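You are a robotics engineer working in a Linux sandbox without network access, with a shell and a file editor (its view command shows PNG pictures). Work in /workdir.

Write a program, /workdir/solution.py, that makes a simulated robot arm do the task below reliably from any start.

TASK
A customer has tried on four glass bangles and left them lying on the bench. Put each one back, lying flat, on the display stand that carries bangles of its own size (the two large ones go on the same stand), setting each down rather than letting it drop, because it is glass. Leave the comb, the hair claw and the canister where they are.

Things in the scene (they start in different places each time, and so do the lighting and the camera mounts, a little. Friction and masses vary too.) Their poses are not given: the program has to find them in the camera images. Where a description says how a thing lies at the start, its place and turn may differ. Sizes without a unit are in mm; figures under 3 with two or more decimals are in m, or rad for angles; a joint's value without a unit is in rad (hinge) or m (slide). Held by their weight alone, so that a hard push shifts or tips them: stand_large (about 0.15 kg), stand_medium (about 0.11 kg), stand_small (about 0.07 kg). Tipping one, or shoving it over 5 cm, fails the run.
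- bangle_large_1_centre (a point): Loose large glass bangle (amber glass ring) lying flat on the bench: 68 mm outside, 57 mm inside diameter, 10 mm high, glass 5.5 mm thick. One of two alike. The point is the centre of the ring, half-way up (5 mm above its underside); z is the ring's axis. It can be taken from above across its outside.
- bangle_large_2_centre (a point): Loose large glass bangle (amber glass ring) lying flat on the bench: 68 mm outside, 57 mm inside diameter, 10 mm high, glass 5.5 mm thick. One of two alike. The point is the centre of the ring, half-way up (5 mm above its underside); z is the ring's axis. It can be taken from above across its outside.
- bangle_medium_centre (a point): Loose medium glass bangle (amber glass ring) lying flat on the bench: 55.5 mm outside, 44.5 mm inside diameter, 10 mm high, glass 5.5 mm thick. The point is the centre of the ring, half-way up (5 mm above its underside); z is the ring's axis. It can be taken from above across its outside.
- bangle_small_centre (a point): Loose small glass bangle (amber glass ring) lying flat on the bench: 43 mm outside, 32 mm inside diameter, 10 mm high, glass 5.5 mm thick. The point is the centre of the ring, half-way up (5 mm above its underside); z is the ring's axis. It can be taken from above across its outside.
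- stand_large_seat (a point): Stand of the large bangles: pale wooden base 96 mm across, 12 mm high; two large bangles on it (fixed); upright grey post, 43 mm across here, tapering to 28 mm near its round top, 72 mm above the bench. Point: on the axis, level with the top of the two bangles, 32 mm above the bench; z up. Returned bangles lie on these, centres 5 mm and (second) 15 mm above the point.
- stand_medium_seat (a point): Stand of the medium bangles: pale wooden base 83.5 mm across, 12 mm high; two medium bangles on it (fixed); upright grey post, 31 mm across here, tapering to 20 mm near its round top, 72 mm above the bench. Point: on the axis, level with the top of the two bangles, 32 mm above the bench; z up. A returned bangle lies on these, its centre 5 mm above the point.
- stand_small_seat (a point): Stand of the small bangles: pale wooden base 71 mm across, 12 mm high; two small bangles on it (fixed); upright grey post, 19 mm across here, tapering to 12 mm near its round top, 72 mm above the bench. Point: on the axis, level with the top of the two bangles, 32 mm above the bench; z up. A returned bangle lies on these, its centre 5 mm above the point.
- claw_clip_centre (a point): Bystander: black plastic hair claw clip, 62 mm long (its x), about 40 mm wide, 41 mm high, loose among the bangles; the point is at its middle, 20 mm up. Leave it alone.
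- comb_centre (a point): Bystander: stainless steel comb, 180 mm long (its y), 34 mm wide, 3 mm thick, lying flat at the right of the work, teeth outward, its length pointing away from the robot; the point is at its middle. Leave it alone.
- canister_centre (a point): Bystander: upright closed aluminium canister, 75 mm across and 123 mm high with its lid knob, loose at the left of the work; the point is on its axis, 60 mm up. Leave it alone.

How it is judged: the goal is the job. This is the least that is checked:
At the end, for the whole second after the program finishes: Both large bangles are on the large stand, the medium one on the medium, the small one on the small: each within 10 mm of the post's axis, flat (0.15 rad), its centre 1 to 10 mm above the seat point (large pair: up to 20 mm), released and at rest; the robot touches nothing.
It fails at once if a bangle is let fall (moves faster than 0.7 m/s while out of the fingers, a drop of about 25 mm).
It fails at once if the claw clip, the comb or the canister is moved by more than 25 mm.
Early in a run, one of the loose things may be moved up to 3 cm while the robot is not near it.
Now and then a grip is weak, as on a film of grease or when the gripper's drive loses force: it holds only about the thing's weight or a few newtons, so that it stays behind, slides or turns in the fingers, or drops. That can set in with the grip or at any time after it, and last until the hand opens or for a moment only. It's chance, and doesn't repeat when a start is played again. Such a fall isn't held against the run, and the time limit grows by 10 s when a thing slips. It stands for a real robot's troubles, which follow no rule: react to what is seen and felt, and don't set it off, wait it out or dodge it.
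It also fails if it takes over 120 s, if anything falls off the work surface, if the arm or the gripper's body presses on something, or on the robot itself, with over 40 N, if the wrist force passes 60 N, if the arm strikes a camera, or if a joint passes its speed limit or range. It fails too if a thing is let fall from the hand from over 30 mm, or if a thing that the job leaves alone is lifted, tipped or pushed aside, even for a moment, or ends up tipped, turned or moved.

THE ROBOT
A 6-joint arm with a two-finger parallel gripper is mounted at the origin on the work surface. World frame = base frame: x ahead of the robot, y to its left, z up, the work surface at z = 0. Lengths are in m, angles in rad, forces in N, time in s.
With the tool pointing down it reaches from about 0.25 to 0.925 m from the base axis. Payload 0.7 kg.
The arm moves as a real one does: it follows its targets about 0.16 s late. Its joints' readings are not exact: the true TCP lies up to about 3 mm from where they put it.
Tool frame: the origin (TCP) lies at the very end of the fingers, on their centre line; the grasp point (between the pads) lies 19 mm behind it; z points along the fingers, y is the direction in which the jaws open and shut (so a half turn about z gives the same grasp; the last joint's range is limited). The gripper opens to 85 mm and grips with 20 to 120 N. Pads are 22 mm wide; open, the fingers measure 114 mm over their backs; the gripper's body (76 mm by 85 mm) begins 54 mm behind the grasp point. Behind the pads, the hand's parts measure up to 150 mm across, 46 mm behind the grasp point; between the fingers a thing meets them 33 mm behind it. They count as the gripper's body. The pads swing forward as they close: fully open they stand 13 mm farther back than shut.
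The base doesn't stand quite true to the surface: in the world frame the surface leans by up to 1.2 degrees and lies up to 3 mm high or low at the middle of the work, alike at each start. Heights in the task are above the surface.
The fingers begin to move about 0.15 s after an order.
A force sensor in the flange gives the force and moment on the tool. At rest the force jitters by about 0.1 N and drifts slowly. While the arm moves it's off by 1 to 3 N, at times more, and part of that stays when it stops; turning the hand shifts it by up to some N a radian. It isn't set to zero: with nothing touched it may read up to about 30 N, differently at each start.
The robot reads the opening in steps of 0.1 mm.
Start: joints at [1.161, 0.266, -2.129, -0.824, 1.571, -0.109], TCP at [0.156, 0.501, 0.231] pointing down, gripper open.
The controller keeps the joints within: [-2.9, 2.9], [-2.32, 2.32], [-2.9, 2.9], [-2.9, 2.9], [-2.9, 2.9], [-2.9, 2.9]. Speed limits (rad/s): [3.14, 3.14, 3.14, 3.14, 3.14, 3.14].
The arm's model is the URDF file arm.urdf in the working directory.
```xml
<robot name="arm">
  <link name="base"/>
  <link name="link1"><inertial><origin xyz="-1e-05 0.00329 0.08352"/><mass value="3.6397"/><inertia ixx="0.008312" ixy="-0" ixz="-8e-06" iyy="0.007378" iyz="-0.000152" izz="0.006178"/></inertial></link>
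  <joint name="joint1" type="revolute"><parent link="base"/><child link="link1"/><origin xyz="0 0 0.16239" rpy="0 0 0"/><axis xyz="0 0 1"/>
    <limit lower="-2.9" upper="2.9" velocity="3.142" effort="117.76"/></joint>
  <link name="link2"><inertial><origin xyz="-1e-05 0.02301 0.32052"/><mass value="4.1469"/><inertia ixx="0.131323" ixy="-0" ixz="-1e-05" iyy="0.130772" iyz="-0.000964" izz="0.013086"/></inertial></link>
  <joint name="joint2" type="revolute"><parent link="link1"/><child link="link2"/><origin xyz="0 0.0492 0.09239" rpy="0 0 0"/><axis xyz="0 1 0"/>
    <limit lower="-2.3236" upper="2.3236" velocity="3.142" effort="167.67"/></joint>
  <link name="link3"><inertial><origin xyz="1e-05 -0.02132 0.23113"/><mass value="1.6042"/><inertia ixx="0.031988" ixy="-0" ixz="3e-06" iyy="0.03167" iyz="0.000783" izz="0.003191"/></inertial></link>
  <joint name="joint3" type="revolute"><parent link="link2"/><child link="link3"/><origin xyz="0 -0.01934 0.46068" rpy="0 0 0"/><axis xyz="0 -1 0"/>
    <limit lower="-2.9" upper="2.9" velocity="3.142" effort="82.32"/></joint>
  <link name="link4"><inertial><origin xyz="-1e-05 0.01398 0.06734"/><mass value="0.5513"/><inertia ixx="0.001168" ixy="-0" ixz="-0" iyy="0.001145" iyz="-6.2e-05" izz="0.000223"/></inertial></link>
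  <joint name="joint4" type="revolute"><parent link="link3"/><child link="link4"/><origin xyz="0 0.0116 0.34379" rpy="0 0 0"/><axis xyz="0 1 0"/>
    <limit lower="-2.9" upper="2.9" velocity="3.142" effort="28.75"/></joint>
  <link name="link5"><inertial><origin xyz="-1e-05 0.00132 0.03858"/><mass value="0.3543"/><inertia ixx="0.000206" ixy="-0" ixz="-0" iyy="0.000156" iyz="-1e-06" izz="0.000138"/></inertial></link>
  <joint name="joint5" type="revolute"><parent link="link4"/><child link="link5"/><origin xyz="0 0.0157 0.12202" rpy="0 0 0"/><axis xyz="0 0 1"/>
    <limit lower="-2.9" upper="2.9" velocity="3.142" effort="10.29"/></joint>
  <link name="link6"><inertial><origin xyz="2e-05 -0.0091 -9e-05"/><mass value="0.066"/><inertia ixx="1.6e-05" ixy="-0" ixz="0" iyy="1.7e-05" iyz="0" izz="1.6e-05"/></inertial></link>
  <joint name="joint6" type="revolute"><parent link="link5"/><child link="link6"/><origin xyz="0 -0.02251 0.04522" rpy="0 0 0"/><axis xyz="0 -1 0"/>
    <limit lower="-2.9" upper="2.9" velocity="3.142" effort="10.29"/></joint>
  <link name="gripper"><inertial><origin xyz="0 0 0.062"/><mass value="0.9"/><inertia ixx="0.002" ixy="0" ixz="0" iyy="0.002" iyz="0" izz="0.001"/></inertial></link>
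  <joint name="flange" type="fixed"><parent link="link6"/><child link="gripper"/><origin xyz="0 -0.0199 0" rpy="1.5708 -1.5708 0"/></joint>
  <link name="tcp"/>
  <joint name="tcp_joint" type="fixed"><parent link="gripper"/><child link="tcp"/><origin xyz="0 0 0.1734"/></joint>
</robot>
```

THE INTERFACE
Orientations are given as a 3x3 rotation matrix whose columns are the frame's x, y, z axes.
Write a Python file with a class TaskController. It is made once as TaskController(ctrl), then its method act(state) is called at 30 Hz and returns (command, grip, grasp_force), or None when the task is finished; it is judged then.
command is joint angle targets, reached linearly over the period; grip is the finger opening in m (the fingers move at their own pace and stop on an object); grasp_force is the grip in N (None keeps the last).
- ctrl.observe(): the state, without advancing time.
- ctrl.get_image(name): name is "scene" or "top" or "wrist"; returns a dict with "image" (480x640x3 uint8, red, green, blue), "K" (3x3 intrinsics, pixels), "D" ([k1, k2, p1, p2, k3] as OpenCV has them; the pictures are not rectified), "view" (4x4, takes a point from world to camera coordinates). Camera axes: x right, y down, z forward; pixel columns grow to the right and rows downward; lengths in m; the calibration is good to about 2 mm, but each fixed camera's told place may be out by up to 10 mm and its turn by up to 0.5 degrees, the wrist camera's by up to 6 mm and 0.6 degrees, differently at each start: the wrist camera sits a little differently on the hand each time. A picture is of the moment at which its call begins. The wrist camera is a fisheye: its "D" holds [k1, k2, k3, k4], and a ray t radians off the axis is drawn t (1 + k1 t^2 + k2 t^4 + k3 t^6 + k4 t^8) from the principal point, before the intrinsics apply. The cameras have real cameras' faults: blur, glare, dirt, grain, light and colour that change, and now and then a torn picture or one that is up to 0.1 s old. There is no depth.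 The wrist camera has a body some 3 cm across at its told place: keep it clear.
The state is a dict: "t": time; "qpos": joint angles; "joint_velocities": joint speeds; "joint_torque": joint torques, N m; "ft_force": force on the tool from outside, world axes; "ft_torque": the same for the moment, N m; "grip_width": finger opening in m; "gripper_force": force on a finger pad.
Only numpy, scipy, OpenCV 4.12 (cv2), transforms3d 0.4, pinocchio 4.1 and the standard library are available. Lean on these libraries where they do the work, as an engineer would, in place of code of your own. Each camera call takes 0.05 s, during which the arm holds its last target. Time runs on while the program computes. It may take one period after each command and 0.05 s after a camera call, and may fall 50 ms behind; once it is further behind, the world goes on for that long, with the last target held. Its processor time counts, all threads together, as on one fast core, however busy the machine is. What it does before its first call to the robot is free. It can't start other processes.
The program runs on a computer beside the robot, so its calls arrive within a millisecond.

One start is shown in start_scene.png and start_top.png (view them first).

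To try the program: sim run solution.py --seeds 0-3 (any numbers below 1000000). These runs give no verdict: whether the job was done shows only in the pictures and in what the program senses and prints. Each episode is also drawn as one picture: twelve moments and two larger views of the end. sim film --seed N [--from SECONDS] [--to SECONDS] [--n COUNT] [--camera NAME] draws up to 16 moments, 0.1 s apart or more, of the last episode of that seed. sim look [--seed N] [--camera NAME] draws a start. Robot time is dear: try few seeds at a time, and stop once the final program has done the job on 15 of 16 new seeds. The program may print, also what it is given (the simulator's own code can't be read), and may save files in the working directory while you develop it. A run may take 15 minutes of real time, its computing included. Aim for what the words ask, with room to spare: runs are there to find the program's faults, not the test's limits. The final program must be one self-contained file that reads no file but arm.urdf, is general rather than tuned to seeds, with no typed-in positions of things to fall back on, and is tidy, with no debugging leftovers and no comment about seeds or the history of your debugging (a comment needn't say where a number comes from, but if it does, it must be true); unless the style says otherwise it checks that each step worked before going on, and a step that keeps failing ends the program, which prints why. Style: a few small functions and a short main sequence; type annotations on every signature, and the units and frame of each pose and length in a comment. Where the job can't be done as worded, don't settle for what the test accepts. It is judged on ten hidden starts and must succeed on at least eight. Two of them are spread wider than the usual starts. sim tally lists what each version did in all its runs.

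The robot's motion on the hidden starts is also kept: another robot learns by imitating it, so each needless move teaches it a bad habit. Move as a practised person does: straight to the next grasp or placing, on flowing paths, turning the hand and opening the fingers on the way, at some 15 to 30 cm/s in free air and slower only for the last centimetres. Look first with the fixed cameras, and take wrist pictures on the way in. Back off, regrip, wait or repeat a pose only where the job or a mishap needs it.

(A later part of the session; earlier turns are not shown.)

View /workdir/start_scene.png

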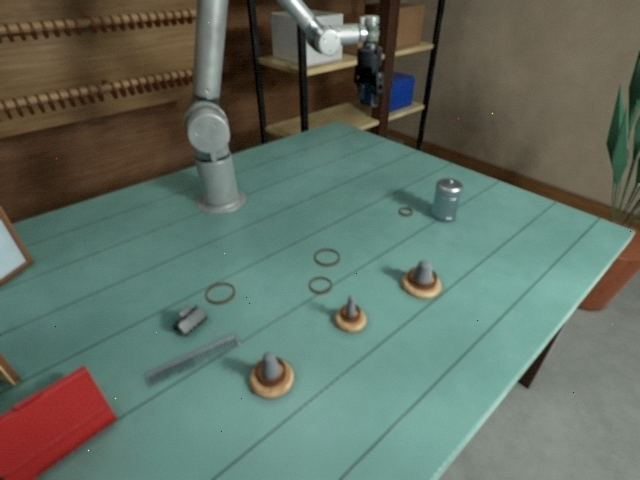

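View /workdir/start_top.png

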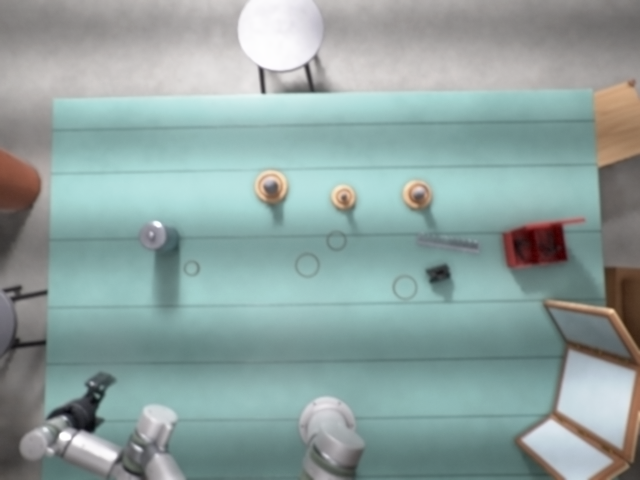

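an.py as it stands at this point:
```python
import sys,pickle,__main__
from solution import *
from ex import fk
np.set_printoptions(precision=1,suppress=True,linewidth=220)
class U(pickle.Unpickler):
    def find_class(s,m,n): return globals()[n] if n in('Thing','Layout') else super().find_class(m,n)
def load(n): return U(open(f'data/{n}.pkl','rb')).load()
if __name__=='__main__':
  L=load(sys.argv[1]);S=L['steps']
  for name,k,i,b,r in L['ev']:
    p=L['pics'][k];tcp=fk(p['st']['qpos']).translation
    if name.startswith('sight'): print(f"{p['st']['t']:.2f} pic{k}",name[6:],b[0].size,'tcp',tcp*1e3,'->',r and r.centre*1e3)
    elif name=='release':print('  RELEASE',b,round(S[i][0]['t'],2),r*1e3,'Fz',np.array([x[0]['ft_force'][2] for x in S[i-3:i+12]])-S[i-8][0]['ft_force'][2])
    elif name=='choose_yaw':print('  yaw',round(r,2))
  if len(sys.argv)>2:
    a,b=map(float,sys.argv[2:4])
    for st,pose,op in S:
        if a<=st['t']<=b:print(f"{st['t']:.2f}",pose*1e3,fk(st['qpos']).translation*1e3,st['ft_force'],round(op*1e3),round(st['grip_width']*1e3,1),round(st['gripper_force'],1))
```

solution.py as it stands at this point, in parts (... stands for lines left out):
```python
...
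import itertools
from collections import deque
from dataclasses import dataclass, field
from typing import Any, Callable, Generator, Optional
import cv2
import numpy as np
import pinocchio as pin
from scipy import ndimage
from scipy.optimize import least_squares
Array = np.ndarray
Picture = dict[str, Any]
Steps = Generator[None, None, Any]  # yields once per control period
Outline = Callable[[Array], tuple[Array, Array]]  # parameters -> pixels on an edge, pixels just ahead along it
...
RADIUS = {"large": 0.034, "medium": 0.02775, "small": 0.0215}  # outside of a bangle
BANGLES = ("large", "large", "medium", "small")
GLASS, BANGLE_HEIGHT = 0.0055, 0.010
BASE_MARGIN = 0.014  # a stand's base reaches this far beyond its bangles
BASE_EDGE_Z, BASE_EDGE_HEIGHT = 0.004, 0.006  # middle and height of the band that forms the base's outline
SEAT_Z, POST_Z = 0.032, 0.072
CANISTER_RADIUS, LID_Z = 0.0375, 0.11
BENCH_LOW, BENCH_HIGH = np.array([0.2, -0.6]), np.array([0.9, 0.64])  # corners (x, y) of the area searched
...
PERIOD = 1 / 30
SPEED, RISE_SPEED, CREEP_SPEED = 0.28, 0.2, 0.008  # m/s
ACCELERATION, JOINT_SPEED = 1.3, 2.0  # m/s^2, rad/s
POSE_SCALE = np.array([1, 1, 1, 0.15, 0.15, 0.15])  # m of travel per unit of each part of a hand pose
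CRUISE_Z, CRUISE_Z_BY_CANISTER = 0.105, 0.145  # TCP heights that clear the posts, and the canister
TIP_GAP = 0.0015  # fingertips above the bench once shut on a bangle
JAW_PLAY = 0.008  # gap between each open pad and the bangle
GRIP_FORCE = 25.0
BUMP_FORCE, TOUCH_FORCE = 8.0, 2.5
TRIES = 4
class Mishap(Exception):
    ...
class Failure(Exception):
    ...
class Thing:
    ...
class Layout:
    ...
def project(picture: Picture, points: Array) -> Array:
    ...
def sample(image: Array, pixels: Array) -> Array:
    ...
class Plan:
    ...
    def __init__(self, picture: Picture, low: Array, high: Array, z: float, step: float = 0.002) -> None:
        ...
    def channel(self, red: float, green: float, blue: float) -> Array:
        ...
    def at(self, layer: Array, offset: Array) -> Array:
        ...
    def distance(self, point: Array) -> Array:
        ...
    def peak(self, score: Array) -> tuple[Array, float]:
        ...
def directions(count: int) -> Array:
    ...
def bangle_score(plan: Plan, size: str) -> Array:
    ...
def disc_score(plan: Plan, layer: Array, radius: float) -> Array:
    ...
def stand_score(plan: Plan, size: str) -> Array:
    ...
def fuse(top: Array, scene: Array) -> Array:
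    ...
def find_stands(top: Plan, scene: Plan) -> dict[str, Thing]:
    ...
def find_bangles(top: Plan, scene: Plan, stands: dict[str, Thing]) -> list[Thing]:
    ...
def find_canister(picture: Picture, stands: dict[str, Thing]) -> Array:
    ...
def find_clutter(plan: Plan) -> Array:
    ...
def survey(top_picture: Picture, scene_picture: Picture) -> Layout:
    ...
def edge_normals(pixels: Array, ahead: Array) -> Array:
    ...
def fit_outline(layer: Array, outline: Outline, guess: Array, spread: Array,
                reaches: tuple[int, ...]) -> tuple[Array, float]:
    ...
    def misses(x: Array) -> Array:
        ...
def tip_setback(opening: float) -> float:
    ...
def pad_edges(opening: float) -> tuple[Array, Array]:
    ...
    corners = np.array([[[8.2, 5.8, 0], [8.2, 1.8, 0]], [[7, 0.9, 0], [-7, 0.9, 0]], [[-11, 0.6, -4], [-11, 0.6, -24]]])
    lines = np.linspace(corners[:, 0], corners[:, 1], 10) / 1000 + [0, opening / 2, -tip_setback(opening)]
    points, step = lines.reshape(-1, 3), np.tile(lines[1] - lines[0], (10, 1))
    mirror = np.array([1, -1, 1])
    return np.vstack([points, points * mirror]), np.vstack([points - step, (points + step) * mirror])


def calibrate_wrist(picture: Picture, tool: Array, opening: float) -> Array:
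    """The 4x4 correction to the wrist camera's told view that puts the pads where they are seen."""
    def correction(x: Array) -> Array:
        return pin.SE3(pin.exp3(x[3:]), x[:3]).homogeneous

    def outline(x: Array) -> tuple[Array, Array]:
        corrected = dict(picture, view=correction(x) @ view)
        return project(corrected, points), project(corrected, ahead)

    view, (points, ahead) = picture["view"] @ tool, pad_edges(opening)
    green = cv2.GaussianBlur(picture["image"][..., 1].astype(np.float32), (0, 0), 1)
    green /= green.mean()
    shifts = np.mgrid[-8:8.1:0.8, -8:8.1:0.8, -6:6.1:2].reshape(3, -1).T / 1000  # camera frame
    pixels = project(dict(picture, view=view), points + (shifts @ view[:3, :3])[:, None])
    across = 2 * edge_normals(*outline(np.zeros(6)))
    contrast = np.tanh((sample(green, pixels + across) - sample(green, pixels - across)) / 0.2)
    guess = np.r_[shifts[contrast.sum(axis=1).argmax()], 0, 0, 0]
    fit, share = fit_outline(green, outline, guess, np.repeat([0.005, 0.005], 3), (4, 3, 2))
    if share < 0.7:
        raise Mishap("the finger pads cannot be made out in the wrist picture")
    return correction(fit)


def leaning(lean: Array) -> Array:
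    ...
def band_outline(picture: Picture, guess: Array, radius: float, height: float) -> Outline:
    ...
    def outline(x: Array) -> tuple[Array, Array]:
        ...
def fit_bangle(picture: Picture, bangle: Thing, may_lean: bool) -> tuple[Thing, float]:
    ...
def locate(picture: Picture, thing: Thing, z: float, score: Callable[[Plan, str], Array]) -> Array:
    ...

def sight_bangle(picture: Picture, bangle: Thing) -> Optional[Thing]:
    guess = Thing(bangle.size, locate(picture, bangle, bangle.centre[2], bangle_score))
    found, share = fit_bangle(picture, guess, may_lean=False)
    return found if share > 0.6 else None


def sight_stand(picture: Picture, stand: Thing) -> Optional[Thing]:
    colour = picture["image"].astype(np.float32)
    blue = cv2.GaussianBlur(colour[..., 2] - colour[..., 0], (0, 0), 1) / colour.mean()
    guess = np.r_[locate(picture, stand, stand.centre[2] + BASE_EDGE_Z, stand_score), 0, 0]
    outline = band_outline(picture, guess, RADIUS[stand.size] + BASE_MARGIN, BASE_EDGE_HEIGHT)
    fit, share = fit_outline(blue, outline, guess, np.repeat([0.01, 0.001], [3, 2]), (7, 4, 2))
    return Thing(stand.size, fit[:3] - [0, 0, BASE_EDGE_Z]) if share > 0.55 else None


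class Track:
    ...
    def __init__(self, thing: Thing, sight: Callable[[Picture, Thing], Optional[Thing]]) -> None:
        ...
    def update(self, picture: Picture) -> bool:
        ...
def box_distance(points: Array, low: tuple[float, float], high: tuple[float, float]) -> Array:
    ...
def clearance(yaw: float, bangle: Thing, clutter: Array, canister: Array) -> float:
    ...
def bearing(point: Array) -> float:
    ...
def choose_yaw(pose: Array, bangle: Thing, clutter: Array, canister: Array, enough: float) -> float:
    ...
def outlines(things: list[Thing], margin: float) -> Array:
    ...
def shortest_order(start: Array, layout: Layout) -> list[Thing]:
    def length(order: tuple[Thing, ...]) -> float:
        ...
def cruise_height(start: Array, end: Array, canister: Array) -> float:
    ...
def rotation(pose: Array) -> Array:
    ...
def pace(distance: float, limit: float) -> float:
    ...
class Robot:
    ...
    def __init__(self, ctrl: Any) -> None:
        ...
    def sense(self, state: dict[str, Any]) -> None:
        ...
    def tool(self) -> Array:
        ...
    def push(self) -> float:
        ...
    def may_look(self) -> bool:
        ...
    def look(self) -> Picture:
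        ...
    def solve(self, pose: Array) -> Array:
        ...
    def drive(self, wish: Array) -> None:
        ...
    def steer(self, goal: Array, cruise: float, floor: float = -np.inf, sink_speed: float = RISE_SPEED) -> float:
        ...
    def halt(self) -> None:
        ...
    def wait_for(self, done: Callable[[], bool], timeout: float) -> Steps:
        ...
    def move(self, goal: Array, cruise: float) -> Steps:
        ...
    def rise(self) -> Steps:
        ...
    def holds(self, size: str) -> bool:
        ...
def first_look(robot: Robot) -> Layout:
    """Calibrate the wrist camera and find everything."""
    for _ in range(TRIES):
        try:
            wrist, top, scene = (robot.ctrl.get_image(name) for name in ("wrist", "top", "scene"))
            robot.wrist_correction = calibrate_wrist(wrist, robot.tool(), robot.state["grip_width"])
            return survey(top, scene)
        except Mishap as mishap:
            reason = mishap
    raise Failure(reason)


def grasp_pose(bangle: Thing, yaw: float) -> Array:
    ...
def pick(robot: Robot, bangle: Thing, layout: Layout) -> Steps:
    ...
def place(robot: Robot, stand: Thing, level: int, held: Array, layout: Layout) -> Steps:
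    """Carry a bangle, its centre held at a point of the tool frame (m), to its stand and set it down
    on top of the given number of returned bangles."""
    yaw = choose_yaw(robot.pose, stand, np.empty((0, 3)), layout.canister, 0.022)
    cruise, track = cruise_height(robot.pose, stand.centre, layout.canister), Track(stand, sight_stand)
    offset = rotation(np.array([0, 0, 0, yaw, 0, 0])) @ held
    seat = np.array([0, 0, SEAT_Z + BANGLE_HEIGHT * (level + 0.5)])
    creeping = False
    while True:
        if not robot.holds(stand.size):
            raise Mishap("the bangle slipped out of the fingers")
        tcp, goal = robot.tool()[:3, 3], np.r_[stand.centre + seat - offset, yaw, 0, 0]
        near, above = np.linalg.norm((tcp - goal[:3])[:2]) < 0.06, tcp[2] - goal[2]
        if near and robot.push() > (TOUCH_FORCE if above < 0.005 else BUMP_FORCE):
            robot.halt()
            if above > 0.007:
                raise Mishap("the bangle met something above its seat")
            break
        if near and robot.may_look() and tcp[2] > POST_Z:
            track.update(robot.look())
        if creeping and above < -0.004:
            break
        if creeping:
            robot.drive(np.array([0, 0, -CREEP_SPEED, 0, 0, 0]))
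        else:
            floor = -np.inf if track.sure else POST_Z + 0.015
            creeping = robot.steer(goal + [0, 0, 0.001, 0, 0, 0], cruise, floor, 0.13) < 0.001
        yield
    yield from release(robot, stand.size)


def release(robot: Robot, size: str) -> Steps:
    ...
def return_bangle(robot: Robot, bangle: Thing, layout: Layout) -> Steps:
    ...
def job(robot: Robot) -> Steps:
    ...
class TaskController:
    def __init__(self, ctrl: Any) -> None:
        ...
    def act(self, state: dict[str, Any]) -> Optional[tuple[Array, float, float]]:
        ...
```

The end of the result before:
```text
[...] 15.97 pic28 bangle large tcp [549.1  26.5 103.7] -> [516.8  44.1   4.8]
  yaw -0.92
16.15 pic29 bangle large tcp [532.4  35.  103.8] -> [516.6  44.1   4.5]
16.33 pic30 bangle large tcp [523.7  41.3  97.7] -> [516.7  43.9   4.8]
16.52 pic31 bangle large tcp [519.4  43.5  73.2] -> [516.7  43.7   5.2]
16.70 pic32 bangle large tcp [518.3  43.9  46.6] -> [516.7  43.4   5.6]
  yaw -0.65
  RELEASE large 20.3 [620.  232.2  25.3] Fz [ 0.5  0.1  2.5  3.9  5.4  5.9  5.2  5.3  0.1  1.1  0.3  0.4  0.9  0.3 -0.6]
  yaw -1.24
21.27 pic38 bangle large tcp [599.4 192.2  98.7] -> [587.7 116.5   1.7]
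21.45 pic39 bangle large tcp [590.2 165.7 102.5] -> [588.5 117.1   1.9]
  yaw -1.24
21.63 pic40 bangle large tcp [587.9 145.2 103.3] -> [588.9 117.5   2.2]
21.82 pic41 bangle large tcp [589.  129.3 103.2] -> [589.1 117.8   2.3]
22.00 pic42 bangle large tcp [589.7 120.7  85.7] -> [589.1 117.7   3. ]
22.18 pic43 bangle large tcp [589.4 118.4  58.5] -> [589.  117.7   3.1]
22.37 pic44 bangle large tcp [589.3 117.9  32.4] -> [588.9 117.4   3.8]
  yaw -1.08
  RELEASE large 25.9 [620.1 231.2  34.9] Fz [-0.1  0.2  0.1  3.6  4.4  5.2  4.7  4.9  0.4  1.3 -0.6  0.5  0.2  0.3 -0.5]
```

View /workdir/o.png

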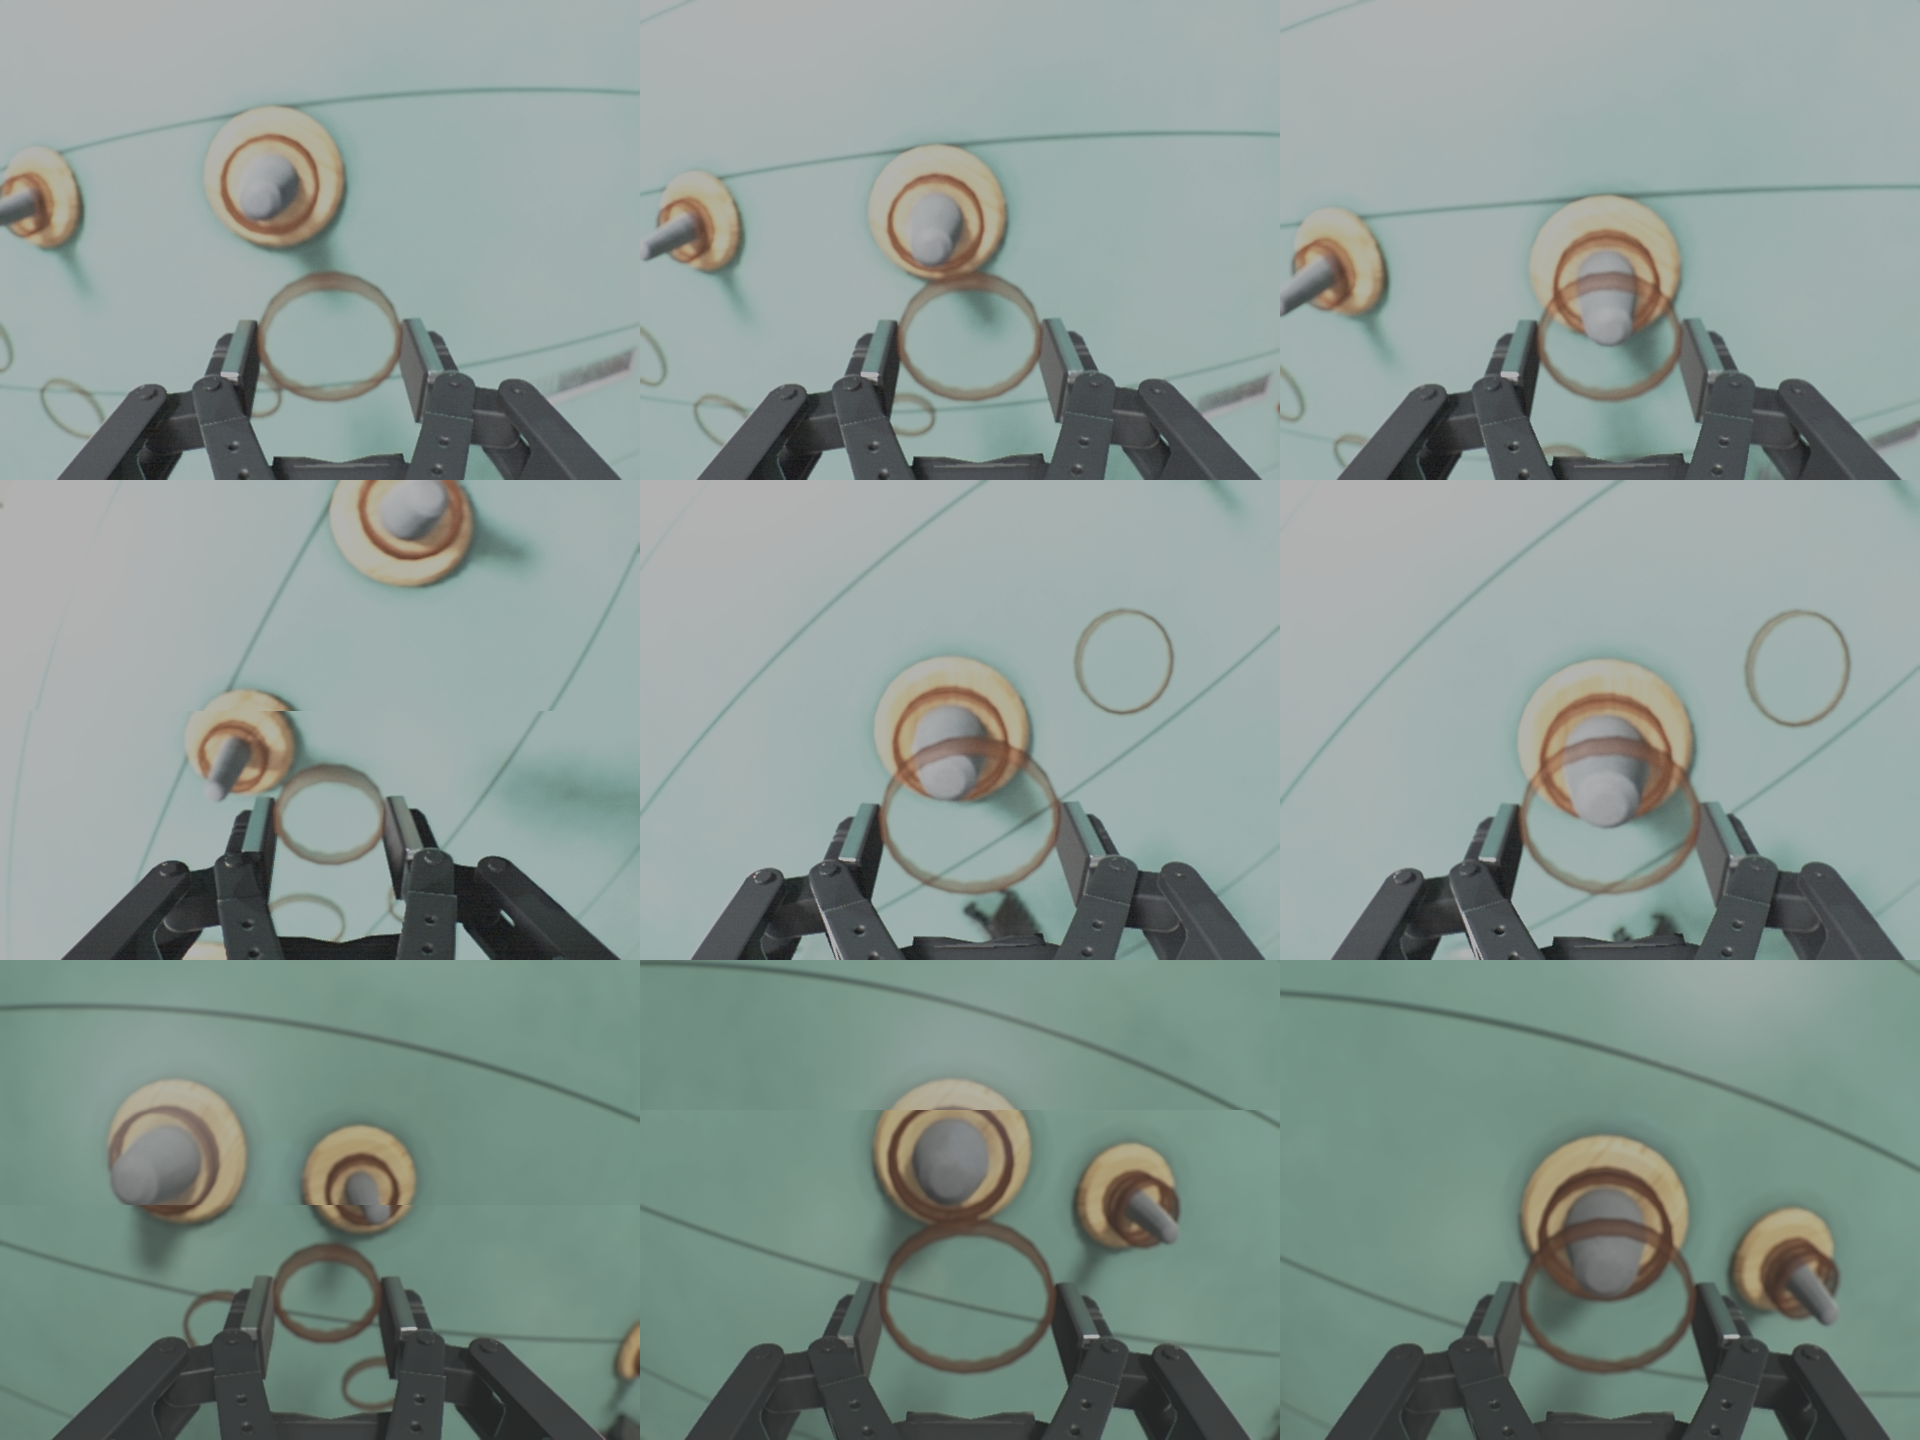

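```bash
cd /workdir; cat > t2.py <<'E'
from an import *
import solution as S
def teal(p): return cv2.GaussianBlur(np.log(p["image"].astype(np.float32) + 8) @ np.float32([-1, 1, 1]), (0, 0), 1)
for n in sys.argv[1:]:
  L=load(n);C=[e[4] for e in L['ev'] if e[0]=='calibrate_wrist'][-1];cnt={k:0 for k in RADIUS}
  for j,(name,k,i,b,r) in enumerate(L['ev']):
    if name=='release':cnt[b]+=1;print('   truth z',round((r[2]+tip_setback(2*RADIUS[b])+.003-.027-.01*cnt[b])*1e3,1))
    if name!='sight_stand':continue
    p=L['pics'][k];p=dict(p,view=C@p['view']);b=b[0]
    c=locate(p,b,b.centre[2]+.004,stand_score);s=f'{k} {b.size[0]} '
    col=p['image'].astype(np.float32)
    for w in([-1,0,1],[-1,.5,.5]):
        lay=cv2.GaussianBlur(col@np.float32(w),(0,0),1)/col.mean();g=np.r_[c,0,0]
        f,sh=fit_outline(lay,band_outline(p,g,RADIUS[b.size]+.014,.006),g,np.repeat([0.01, 0.001], [3, 2]),(7,4,2));s+=f'{(f[:3]-[0,0,.004])*1e3} {sh:.2f} | '
    for m in(2,3,4):
        g=np.r_[f[:2],f[2]-.004+.001+.012+.005*m,0,0]
        f2,sh=fit_outline(teal(p),band_outline(p,g,RADIUS[b.size],.01*(m-1)+.003),g,np.repeat([0.01, 0.001], [3, 2]),(4,3,2));s+=f'{"*" if m==cnt[b.size]+2 else " "}{(f2[:3]-[0,0,.012+.005*m])*1e3} {sh:.2f} | '
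    T=fk(p['st']['qpos']).homogeneous@np.diag([1,-1,-1,1.]);h,sh=fit_bangle(dict(p,view=p['view']@T),Thing(b.size,np.array([0,0,.0035+tip_setback(2*RADIUS[b.size])])),True)
    print(s,'held',h.centre*1e3,h.lean*57,round(sh,2))
E
python3 t2.py r22659693 r22660252 r22658254
```

```text
9 m [ 683.1 -174.4  -13.5] 0.17 | [ 682.9 -173.3  -15.2] 0.20 | *[ 688.1 -171.1   -5.1] 1.00 |  [ 687.3 -170.6  -17.1] 0.97 |  [ 683.3 -173.9  -10.9] 0.31 |  held [-0.  -0.1  6.2] [-0.7  4.9] 0.92
10 m [ 681.5 -174.7   -1.7] 0.25 | [ 681.3 -175.6   -3.3] 0.19 | *[ 681.1 -176.3    0.9] 0.25 |  [ 681.5 -175.5   -4.7] 0.23 |  [ 681.5 -176.3   -2. ] 0.20 |  held [ 0. -0.  6.] [-0.4  4.9] 0.91
11 m [ 689.9 -171.5    1.2] 0.98 | [ 689.9 -171.5    1.5] 0.98 | *[ 687.  -171.6   -4.2] 0.94 |  [ 687.5 -171.5   -1.8] 0.58 |  [ 686.  -171.3   -9.3] 0.52 |  held [0.2 0.  6.2] [-0.4  4.7] 0.91
12 m [ 689.6 -171.5    0.2] 0.95 | [ 689.7 -171.6    0.7] 0.98 | *[ 686.7 -171.8   -4.6] 0.83 |  [ 685.9 -171.6   -8.3] 0.55 |  [ 686.7 -171.7   -5.2] 0.45 |  held [ 0.3 -0.   6.2] [-0.5  4.5] 0.92
13 m [ 689.7 -171.5   -0.1] 0.89 | [ 689.9 -171.6    0.7] 0.91 | *[ 686.8 -171.8   -3.9] 0.81 |  [ 685.5 -171.7   -9.9] 0.67 |  [ 686.  -171.8   -8. ] 0.53 |  held [0.2 0.  6.1] [-0.1  4.6] 0.91
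14 m [ 689.6 -171.6   -0.2] 0.89 | [ 689.8 -171.7    0.2] 0.88 | *[ 687.2 -171.9   -3.2] 0.78 |  [ 686.6 -171.8   -5.7] 0.58 |  [ 687.3 -172.    -3.6] 0.47 |  held [ 0.2 -0.   6.2] [-0.4  4.7] 0.88
   truth z -1.3
22 s [706.3   1.8  -4.5] 0.48 | [705.8   1.4  -4.7] 0.45 | *[706.8   4.3  -6.2] 0.91 |  [706.4  11.6 -26.1] 0.86 |  [706.7   7.5 -15.1] 0.58 |  held [ 1.5 -0.1  5.2] [-3.4  4.4] 0.89
23 s [702.2  -2.6  -0.7] 0.88 | [702.2  -2.8  -0.1] 0.88 | *[701.   -0.7  -5.6] 0.86 |  [701.   -0.4  -6.4] 0.61 |  [701.9  -2.7   1.4] 0.50 |  held [ 1.3 -0.1  5. ] [-1.6  5.1] 0.89
24 s [702.3  -2.6  -0.6] 0.94 | [702.3  -2.6  -0.4] 0.94 | *[700.8  -1.   -5.2] 0.86 |  [700.5   0.1  -8.9] 0.58 |  [700.8  -0.4  -7. ] 0.50 |  held [ 1.3 -0.   5.1] [-1.4  5.2] 0.88
25 s [702.3  -2.6  -1.2] 0.94 | [702.3  -2.8  -0.7] 0.94 | *[700.8  -1.2  -5. ] 0.89 |  [700.9  -0.8  -5.7] 0.59 |  [700.    0.4 -11.3] 0.50 |  held [1.2 0.  5.1] [-1.1  5. ] 0.88
26 s [702.2  -2.6  -1. ] 0.91 | [702.3  -2.8  -0.5] 0.89 | *[700.9  -1.4  -4.1] 0.88 |  [701.4  -1.8  -2.7] 0.52 |  [699.6   0.6 -12.6] 0.50 |  held [ 1.3 -0.1  5.2] [-0.5  4.9] 0.86
   truth z -3.8
33 l [620.  231.4   0.4] 0.84 | [620.  231.1   1. ] 0.83 | *[618.5 232.8  -2.7] 0.91 |  [619.1 232.6  -1.1] 0.45 |  [618.8 233.1  -3.2] 0.45 |  held [1.3 0.  9.3] [-2.5  2.2] 0.91
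34 l [620.  231.5  -0.2] 0.94 | [620.1 231.5  -0. ] 0.94 | *[618.5 232.8  -2. ] 1.00 |  [616.5 235.3 -15.6] 0.80 |  [617.5 234.6 -10.8] 0.52 |  held [1.1 0.  9.1] [-1.8  2.8] 0.86
35 l [618.5 232.   -3.3] 0.67 | [620.1 231.7  -0.1] 0.97 | *[618.4 232.8  -2.3] 0.98 |  [617.8 233.6  -6.7] 0.50 |  [617.8 233.5  -6.7] 0.41 |  held [ 1.1 -0.   9.1] [-1.4  3. ] 0.91
36 l [620.  232.1  -3.2] 0.91 | [620.  232.1  -3.1] 0.83 | *[618.  233.1  -4.9] 0.95 |  [616.  234.4 -16. ] 0.66 |  [617.2 233.6  -9.7] 0.44 |  held [1.2 0.  9.3] [-1.4  2.9] 0.91
37 l [610.9 234.  -11.8] 0.28 | [610.9 233.9 -11.6] 0.28 | *[617.4 233.   -2.9] 0.66 |  [615.2 233.9 -14. ] 0.45 |  [610.9 233.2 -13. ] 0.16 |  held [ 1.1 -0.1  9.1] [-1.1  3.1] 0.86
   truth z -1.6
45 l [619.7 230.9  -0.2] 0.66 | [619.7 230.7   0.1] 0.69 |  [619.6 231.3  -0. ] 0.48 | *[619.1 234.4  -7.5] 0.72 |  [619.3 232.8  -3.8] 0.48 |  held [0.7 0.  9.3] [-2.1  1. ] 0.88
46 l [619.8 231.3  -0. ] 0.77 | [619.8 231.3  -0.2] 0.77 |  [619.  232.6  -2.5] 0.58 | *[620.1 233.1  -4.3] 0.84 |  [618.5 233.8  -6.7] 0.48 |  held [0.8 0.1 9.7] [-1.6  1.6] 0.91
47 l [619.8 231.3   0.5] 0.83 | [619.8 231.2   0.5] 0.81 |  [620.8 230.9   8.5] 0.80 | *[619.7 233.4  -5.2] 0.84 |  [618.9 233.   -3.4] 0.44 |  held [ 0.7 -0.1  9.4] [-1.   2.4] 0.91
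48 l [619.8 231.3   0.5] 0.80 | [619.8 231.2   0.7] 0.80 |  [620.8 231.3   8.2] 0.84 | *[619.6 233.3  -5. ] 0.89 |  [618.9 233.2  -4.8] 0.48 |  held [ 0.6 -0.   9.5] [-0.9  2.5] 0.91
49 l [619.8 231.2   0.5] 0.75 | [619.8 231.1   0.8] 0.75 |  [619.2 232.3  -1.3] 0.59 | *[619.6 233.1  -4.6] 0.86 |  [618.8 233.2  -5.3] 0.42 |  held [ 0.5 -0.   9.4] [-0.9  2.7] 0.89
   truth z -2.0
10 m [ 587.5 -171.4   -1.6] 1.00 | [ 587.8 -171.1   -0.6] 1.00 | *[ 586.9 -171.9   -3.6] 1.00 |  [ 587.2 -171.6   -0.8] 0.66 |  [ 586.9 -172.    -3.2] 0.47 |  held [0.5 0.3 5.5] [1.8 4.7] 0.91
11 m [ 587.5 -170.7   -1.6] 1.00 | [ 587.7 -170.5   -0.9] 1.00 | *[ 586.7 -170.7   -3.3] 1.00 |  [ 587.2 -170.9   -0.2] 0.62 |  [ 586.5 -171.1   -5.2] 0.48 |  held [0.8 0.2 5.8] [1.4 4.3] 0.92
12 m [ 587.5 -170.4   -1.4] 0.88 | [ 587.7 -170.3   -0.5] 0.86 | *[ 586.8 -170.    -2.4] 0.92 |  [ 587.3 -170.4    0.3] 0.56 |  [ 586.2 -170.3   -6.1] 0.50 |  held [0.8 0.1 5.6] [1.5 4.6] 0.88
13 m [ 587.3 -170.1   -1.5] 0.95 | [ 587.6 -170.2   -0.6] 0.95 | *[ 586.9 -169.6   -1.7] 0.89 |  [ 586.6 -169.9   -3.1] 0.53 |  [ 586.8 -169.8   -2.5] 0.50 |  held [0.8 0.1 5.7] [1.1 4.7] 0.92
14 m [ 587.3 -170.1   -1.1] 0.98 | [ 587.5 -170.2   -0.8] 1.00 | *[ 587.2 -169.6   -0.8] 0.84 |  [ 584.9 -169.2  -10.9] 0.72 |  [ 587.3 -170.     0. ] 0.56 |  held [0.7 0.2 5.6] [0.8 4.7] 0.92
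15 m [ 587.4 -170.2   -1.2] 0.88 | [ 587.7 -170.2   -0.5] 0.91 | *[ 587.4 -169.6   -0.5] 0.78 |  [ 586.  -169.5   -5.9] 0.58 |  [ 586.3 -169.7   -4.8] 0.58 |  held [0.7 0.1 5.6] [0.7 4.8] 0.91
   truth z 1.4
23 l [683.3  20.1  -2.5] 1.00 | [683.4  20.   -2. ] 1.00 | *[682.7  21.   -4.9] 1.00 |  [683.1  20.9   1. ] 0.55 |  [682.7  21.1  -5.9] 0.47 |  held [ 0.2 -0.2  8.5] [-1.2  3.6] 0.81
24 l [683.   19.8  -3.1] 0.97 | [683.1  19.8  -2.7] 0.97 | *[682.1  20.1  -4.4] 0.98 |  [682.3  20.1  -2.5] 0.52 |  [682.2  20.   -3.5] 0.47 |  held [0.7 0.  9.5] [-0.3  2.3] 0.83
25 l [682.8  19.7  -2.6] 1.00 | [683.   19.7  -2. ] 1.00 | *[681.9  19.8  -3.8] 1.00 |  [681.9  19.8  -4. ] 0.53 |  [681.6  19.7  -6.5] 0.44 |  held [0.5 0.1 8.9] [0.4 3.9] 0.89
26 l [682.6  19.6  -2.6] 0.97 | [682.8  19.7  -2.4] 0.97 | *[681.9  19.8  -3.2] 0.95 |  [681.9  19.7  -3.8] 0.50 |  [681.6  19.6  -5.6] 0.48 |  held [0.5 0.1 8.6] [-0.6  3.6] 0.86
27 l [682.5  19.5  -3. ] 0.92 | [682.8  19.5  -2.6] 0.92 | *[682.1  19.8  -2.7] 0.89 |  [681.7  19.6  -5. ] 0.47 |  [681.   19.5  -8.4] 0.48 |  held [0.3 0.  8.4] [-0.2  3.5] 0.84
   truth z -0.8
34 s [512.7 231.5  -1.8] 0.97 | [513.  231.5  -1.1] 0.97 | *[511.2 232.   -6. ] 0.98 |  [511.7 231.9  -3.2] 0.59 |  [511.1 231.9  -6.7] 0.52 |  held [ 2.4 -0.5  7.8] [-4.9  7.6] 0.73
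35 s [512.6 231.   -2.2] 1.00 | [512.7 231.   -1.7] 1.00 | *[511.2 230.6  -5.9] 0.92 |  [511.9 231.1  -2. ] 0.59 |  [511.6 230.8  -4.4] 0.48 |  held [ 2.3 -0.4  6.9] [-4.2  5.1] 0.8
36 s [512.5 230.6  -2.3] 0.95 | [512.6 230.8  -2. ] 0.95 | *[511.6 230.2  -4.4] 0.88 |  [513.1 231.2   2.8] 0.64 |  [510.9 229.9  -7.4] 0.55 |  held [1.1 0.1 4.7] [-4.4  9.5] 0.75
37 s [512.4 230.6  -2.1] 0.92 | [512.5 230.6  -1.7] 0.92 | *[512.  230.3  -2.8] 0.89 |  [511.9 230.2  -3.9] 0.59 |  [510.2 229.3 -10.9] 0.56 |  held [0.5 0.1 3.4] [-0.5  9.1] 0.83
   truth z 0.6
45 l [683.4  19.3  -2. ] 1.00 | [683.5  19.5  -1.3] 0.98 |  [684.5  18.6   3.6] 1.00 | *[684.2  18.2  -7.2] 0.94 |  [683.2  18.5  -5.1] 0.44 |  held [0.3 0.2 8.5] [1.1 4.1] 0.86
46 l [683.1  19.6  -2.9] 0.92 | [683.2  19.6  -2.5] 0.94 |  [683.6  19.    3.9] 0.97 | *[682.8  18.5  -7.7] 0.94 |  [682.7  19.   -2.4] 0.45 |  held [ 1.4  0.1 13.4] [-1.  -7.7] 0.25
47 l [682.7  19.7  -2.7] 0.98 | [682.8  19.7  -2.5] 0.97 |  [683.2  19.6   5.1] 1.00 | *[681.5  19.   -7.8] 1.00 |  [681.3  19.1  -7.7] 0.45 |  held [0.4 0.1 8.2] [0.9 4.6] 0.86
48 l [682.5  19.6  -2.7] 0.84 | [682.7  19.7  -2.6] 0.83 |  [683.4  19.8   5.9] 0.98 | *[681.3  19.2  -7.1] 0.98 |  [681.3  19.4  -6.3] 0.45 |  held [0.5 0.1 8.4] [0.6 4.2] 0.86
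49 l [682.6  19.6  -2.5] 0.75 | [682.8  19.7  -2. ] 0.70 |  [684.   19.9   6.9] 0.80 | *[681.7  19.4  -5.6] 0.98 |  [683.4  20.1   3.6] 0.56 |  held [ 0.5 -0.   8.3] [0.8 4. ] 0.83
   truth z -1.0
9 s [641.1  80.2  -2.1] 0.98 | [641.3  80.5  -1.1] 0.97 | *[639.9  79.4  -4.9] 1.00 |  [640.3  79.5  -3. ] 0.59 |  [639.9  79.1  -6.4] 0.52 |  held [0.2 0.3 2.9] [1.8 6.8] 0.91
10 s [640.2  79.8  -6.5] 0.75 | [640.5  80.   -5.6] 0.73 | *[638.1  79.3 -11.5] 0.66 |  [639.5  80.2  -3.4] 0.66 |  [636.9  78.8 -17.4] 0.66 |  held [0.4 0.2 2.9] [0.9 6. ] 0.91
11 s [640.2  80.5  -4. ] 0.89 | [640.5  80.6  -3. ] 0.89 | *[638.6  80.4  -6.5] 0.86 |  [640.2  80.6  -0.1] 0.62 |  [638.1  80.2  -9. ] 0.53 |  held [0.7 0.1 3.3] [1.  5.9] 0.88
12 s [640.   80.6  -4.1] 0.84 | [640.4  80.7  -3. ] 0.84 | *[638.7  80.6  -5.6] 0.86 |  [639.3  80.6  -3.7] 0.58 |  [638.8  80.8  -5.6] 0.52 |  held [0.5 0.1 3. ] [0.3 6.9] 0.88
13 s [640.   80.7  -3.6] 0.88 | [640.3  80.6  -2.8] 0.89 | *[639.2  80.7  -4.2] 0.83 |  [639.3  80.8  -4. ] 0.58 |  [637.8  80.5  -9.2] 0.48 |  held [0.7 0.1 3.3] [0.5 5.9] 0.89
   truth z -1.0
20 m [ 531.8 -246.7    1.8] 0.95 | [ 532.1 -246.6    2.5] 0.94 | *[ 530.6 -246.9   -0.5] 0.83 |  [ 530.6 -247.2   -1.3] 0.59 |  [ 531.3 -246.8    2.3] 0.50 |  held [0.7 0.3 5.8] [0.6 3.9] 0.91
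21 m [ 531.7 -246.3    0.8] 0.84 | [ 531.9 -246.3    1.1] 0.84 | *[ 530.7 -246.    -0.3] 0.84 |  [ 528.9 -246.3   -8.6] 0.69 |  [ 530.3 -246.    -2.3] 0.55 |  held [0.6 0.1 5.5] [0.4 4.2] 0.88
22 m [ 531.7 -245.9    0.8] 0.94 | [ 531.9 -246.1    1.4] 0.95 | *[ 530.8 -245.6   -0.2] 0.88 |  [ 531.4 -245.8    2.2] 0.64 |  [ 529.  -245.3   -8.8] 0.58 |  held [0.7 0.1 5.4] [0.1 4.1] 0.89
23 m [ 531.7 -245.9    0.5] 0.92 | [ 531.9 -246.     1.2] 0.95 | *[ 531.  -245.5    0.5] 0.84 |  [ 530.3 -245.3   -2.9] 0.62 |  [ 530.  -245.1   -4.8] 0.45 |  held [0.6 0.1 5.4] [0.1 4.5] 0.92
24 m [ 531.7 -245.8   -0. ] 0.89 | [ 531.8 -245.9    0.5] 0.91 | *[ 531.4 -245.6    1.7] 0.83 |  [ 529.3 -244.6   -7.6] 0.62 |  [ 529.  -244.5   -8.9] 0.48 |  held [0.4 0.1 5.1] [-0.6  4.8] 0.92
   truth z 3.2
31 l [638.8 199.9  -1.6] 0.98 | [638.9 199.9  -1.3] 1.00 | *[637.6 200.2  -2.4] 1.00 |  [638.  200.4  -0.3] 0.67 |  [636.7 200.9 -11.3] 0.62 |  held [ 0.8 -0.1  9.1] [-2.1  3.3] 0.83
32 l [638.2 199.5  -1.9] 0.98 | [638.3 199.5  -1.7] 0.97 | *[636.7 199.6  -3.8] 0.98 |  [637.2 199.7  -1.4] 0.58 |  [636.2 199.9  -8.2] 0.55 |  held [0.7 0.1 8.7] [-1.2  3.2] 0.89
33 l [638.  199.4  -1.9] 1.00 | [638.2 199.5  -1.4] 1.00 | *[636.8 199.4  -2.9] 0.94 |  [636.4 199.2  -5.7] 0.52 |  [636.6 199.4  -4.6] 0.45 |  held [0.6 0.1 8.6] [-1.   3.4] 0.91
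34 l [637.9 199.3  -2.3] 0.95 | [638.1 199.5  -1.7] 0.94 | *[636.8 199.3  -2.4] 0.89 |  [634.8 198.7 -13.2] 0.78 |  [635.8 199.1  -8.4] 0.48 |  held [0.6 0.1 8.6] [-0.6  3.6] 0.88
   truth z -0.6
41 l [639.4 199.7  -0.6] 0.95 | [639.4 199.7   0.1] 0.98 |  [639.9 200.1   5.7] 0.98 | *[640.  200.1  -4.2] 1.00 |  [640.1 200.1 -14.5] 0.89 |  held [0.2 0.1 8.4] [-0.1  4.4] 0.92
42 l [638.8 200.   -8.6] 0.72 | [639.  200.1  -8. ] 0.69 |  [639.4 200.7  -1.8] 0.53 | *[640.3 200.7  -9.7] 0.58 |  [637.2 199.6 -10.8] 0.36 |  held [0.4 0.2 8.4] [-0.3  3.9] 0.88
43 l [638.2 199.5  -2.1] 0.92 | [638.3 199.5  -1.3] 0.92 |  [638.2 199.5   6.5] 0.95 | *[636.7 199.2  -5.6] 0.97 |  [636.7 199.   -6.2] 0.48 |  held [0.5 0.1 8.4] [-0.2  3.9] 0.91
44 l [637.9 199.3  -2.7] 0.83 | [638.1 199.4  -2.2] 0.83 |  [638.4 199.6   6.6] 0.92 | *[636.5 199.   -6. ] 0.98 |  [635.  198.7 -12.9] 0.52 |  held [0.6 0.1 8.5] [-0.1  3.8] 0.91
45 l [638.  199.3  -2.5] 0.75 | [638.1 199.4  -2.1] 0.75 |  [638.6 199.4   4.2] 0.55 | *[636.6 199.2  -5. ] 0.98 |  [635.8 198.9  -8.7] 0.47 |  held [0.5 0.1 8.5] [-0.1  3.7] 0.91
   truth z -0.7
```

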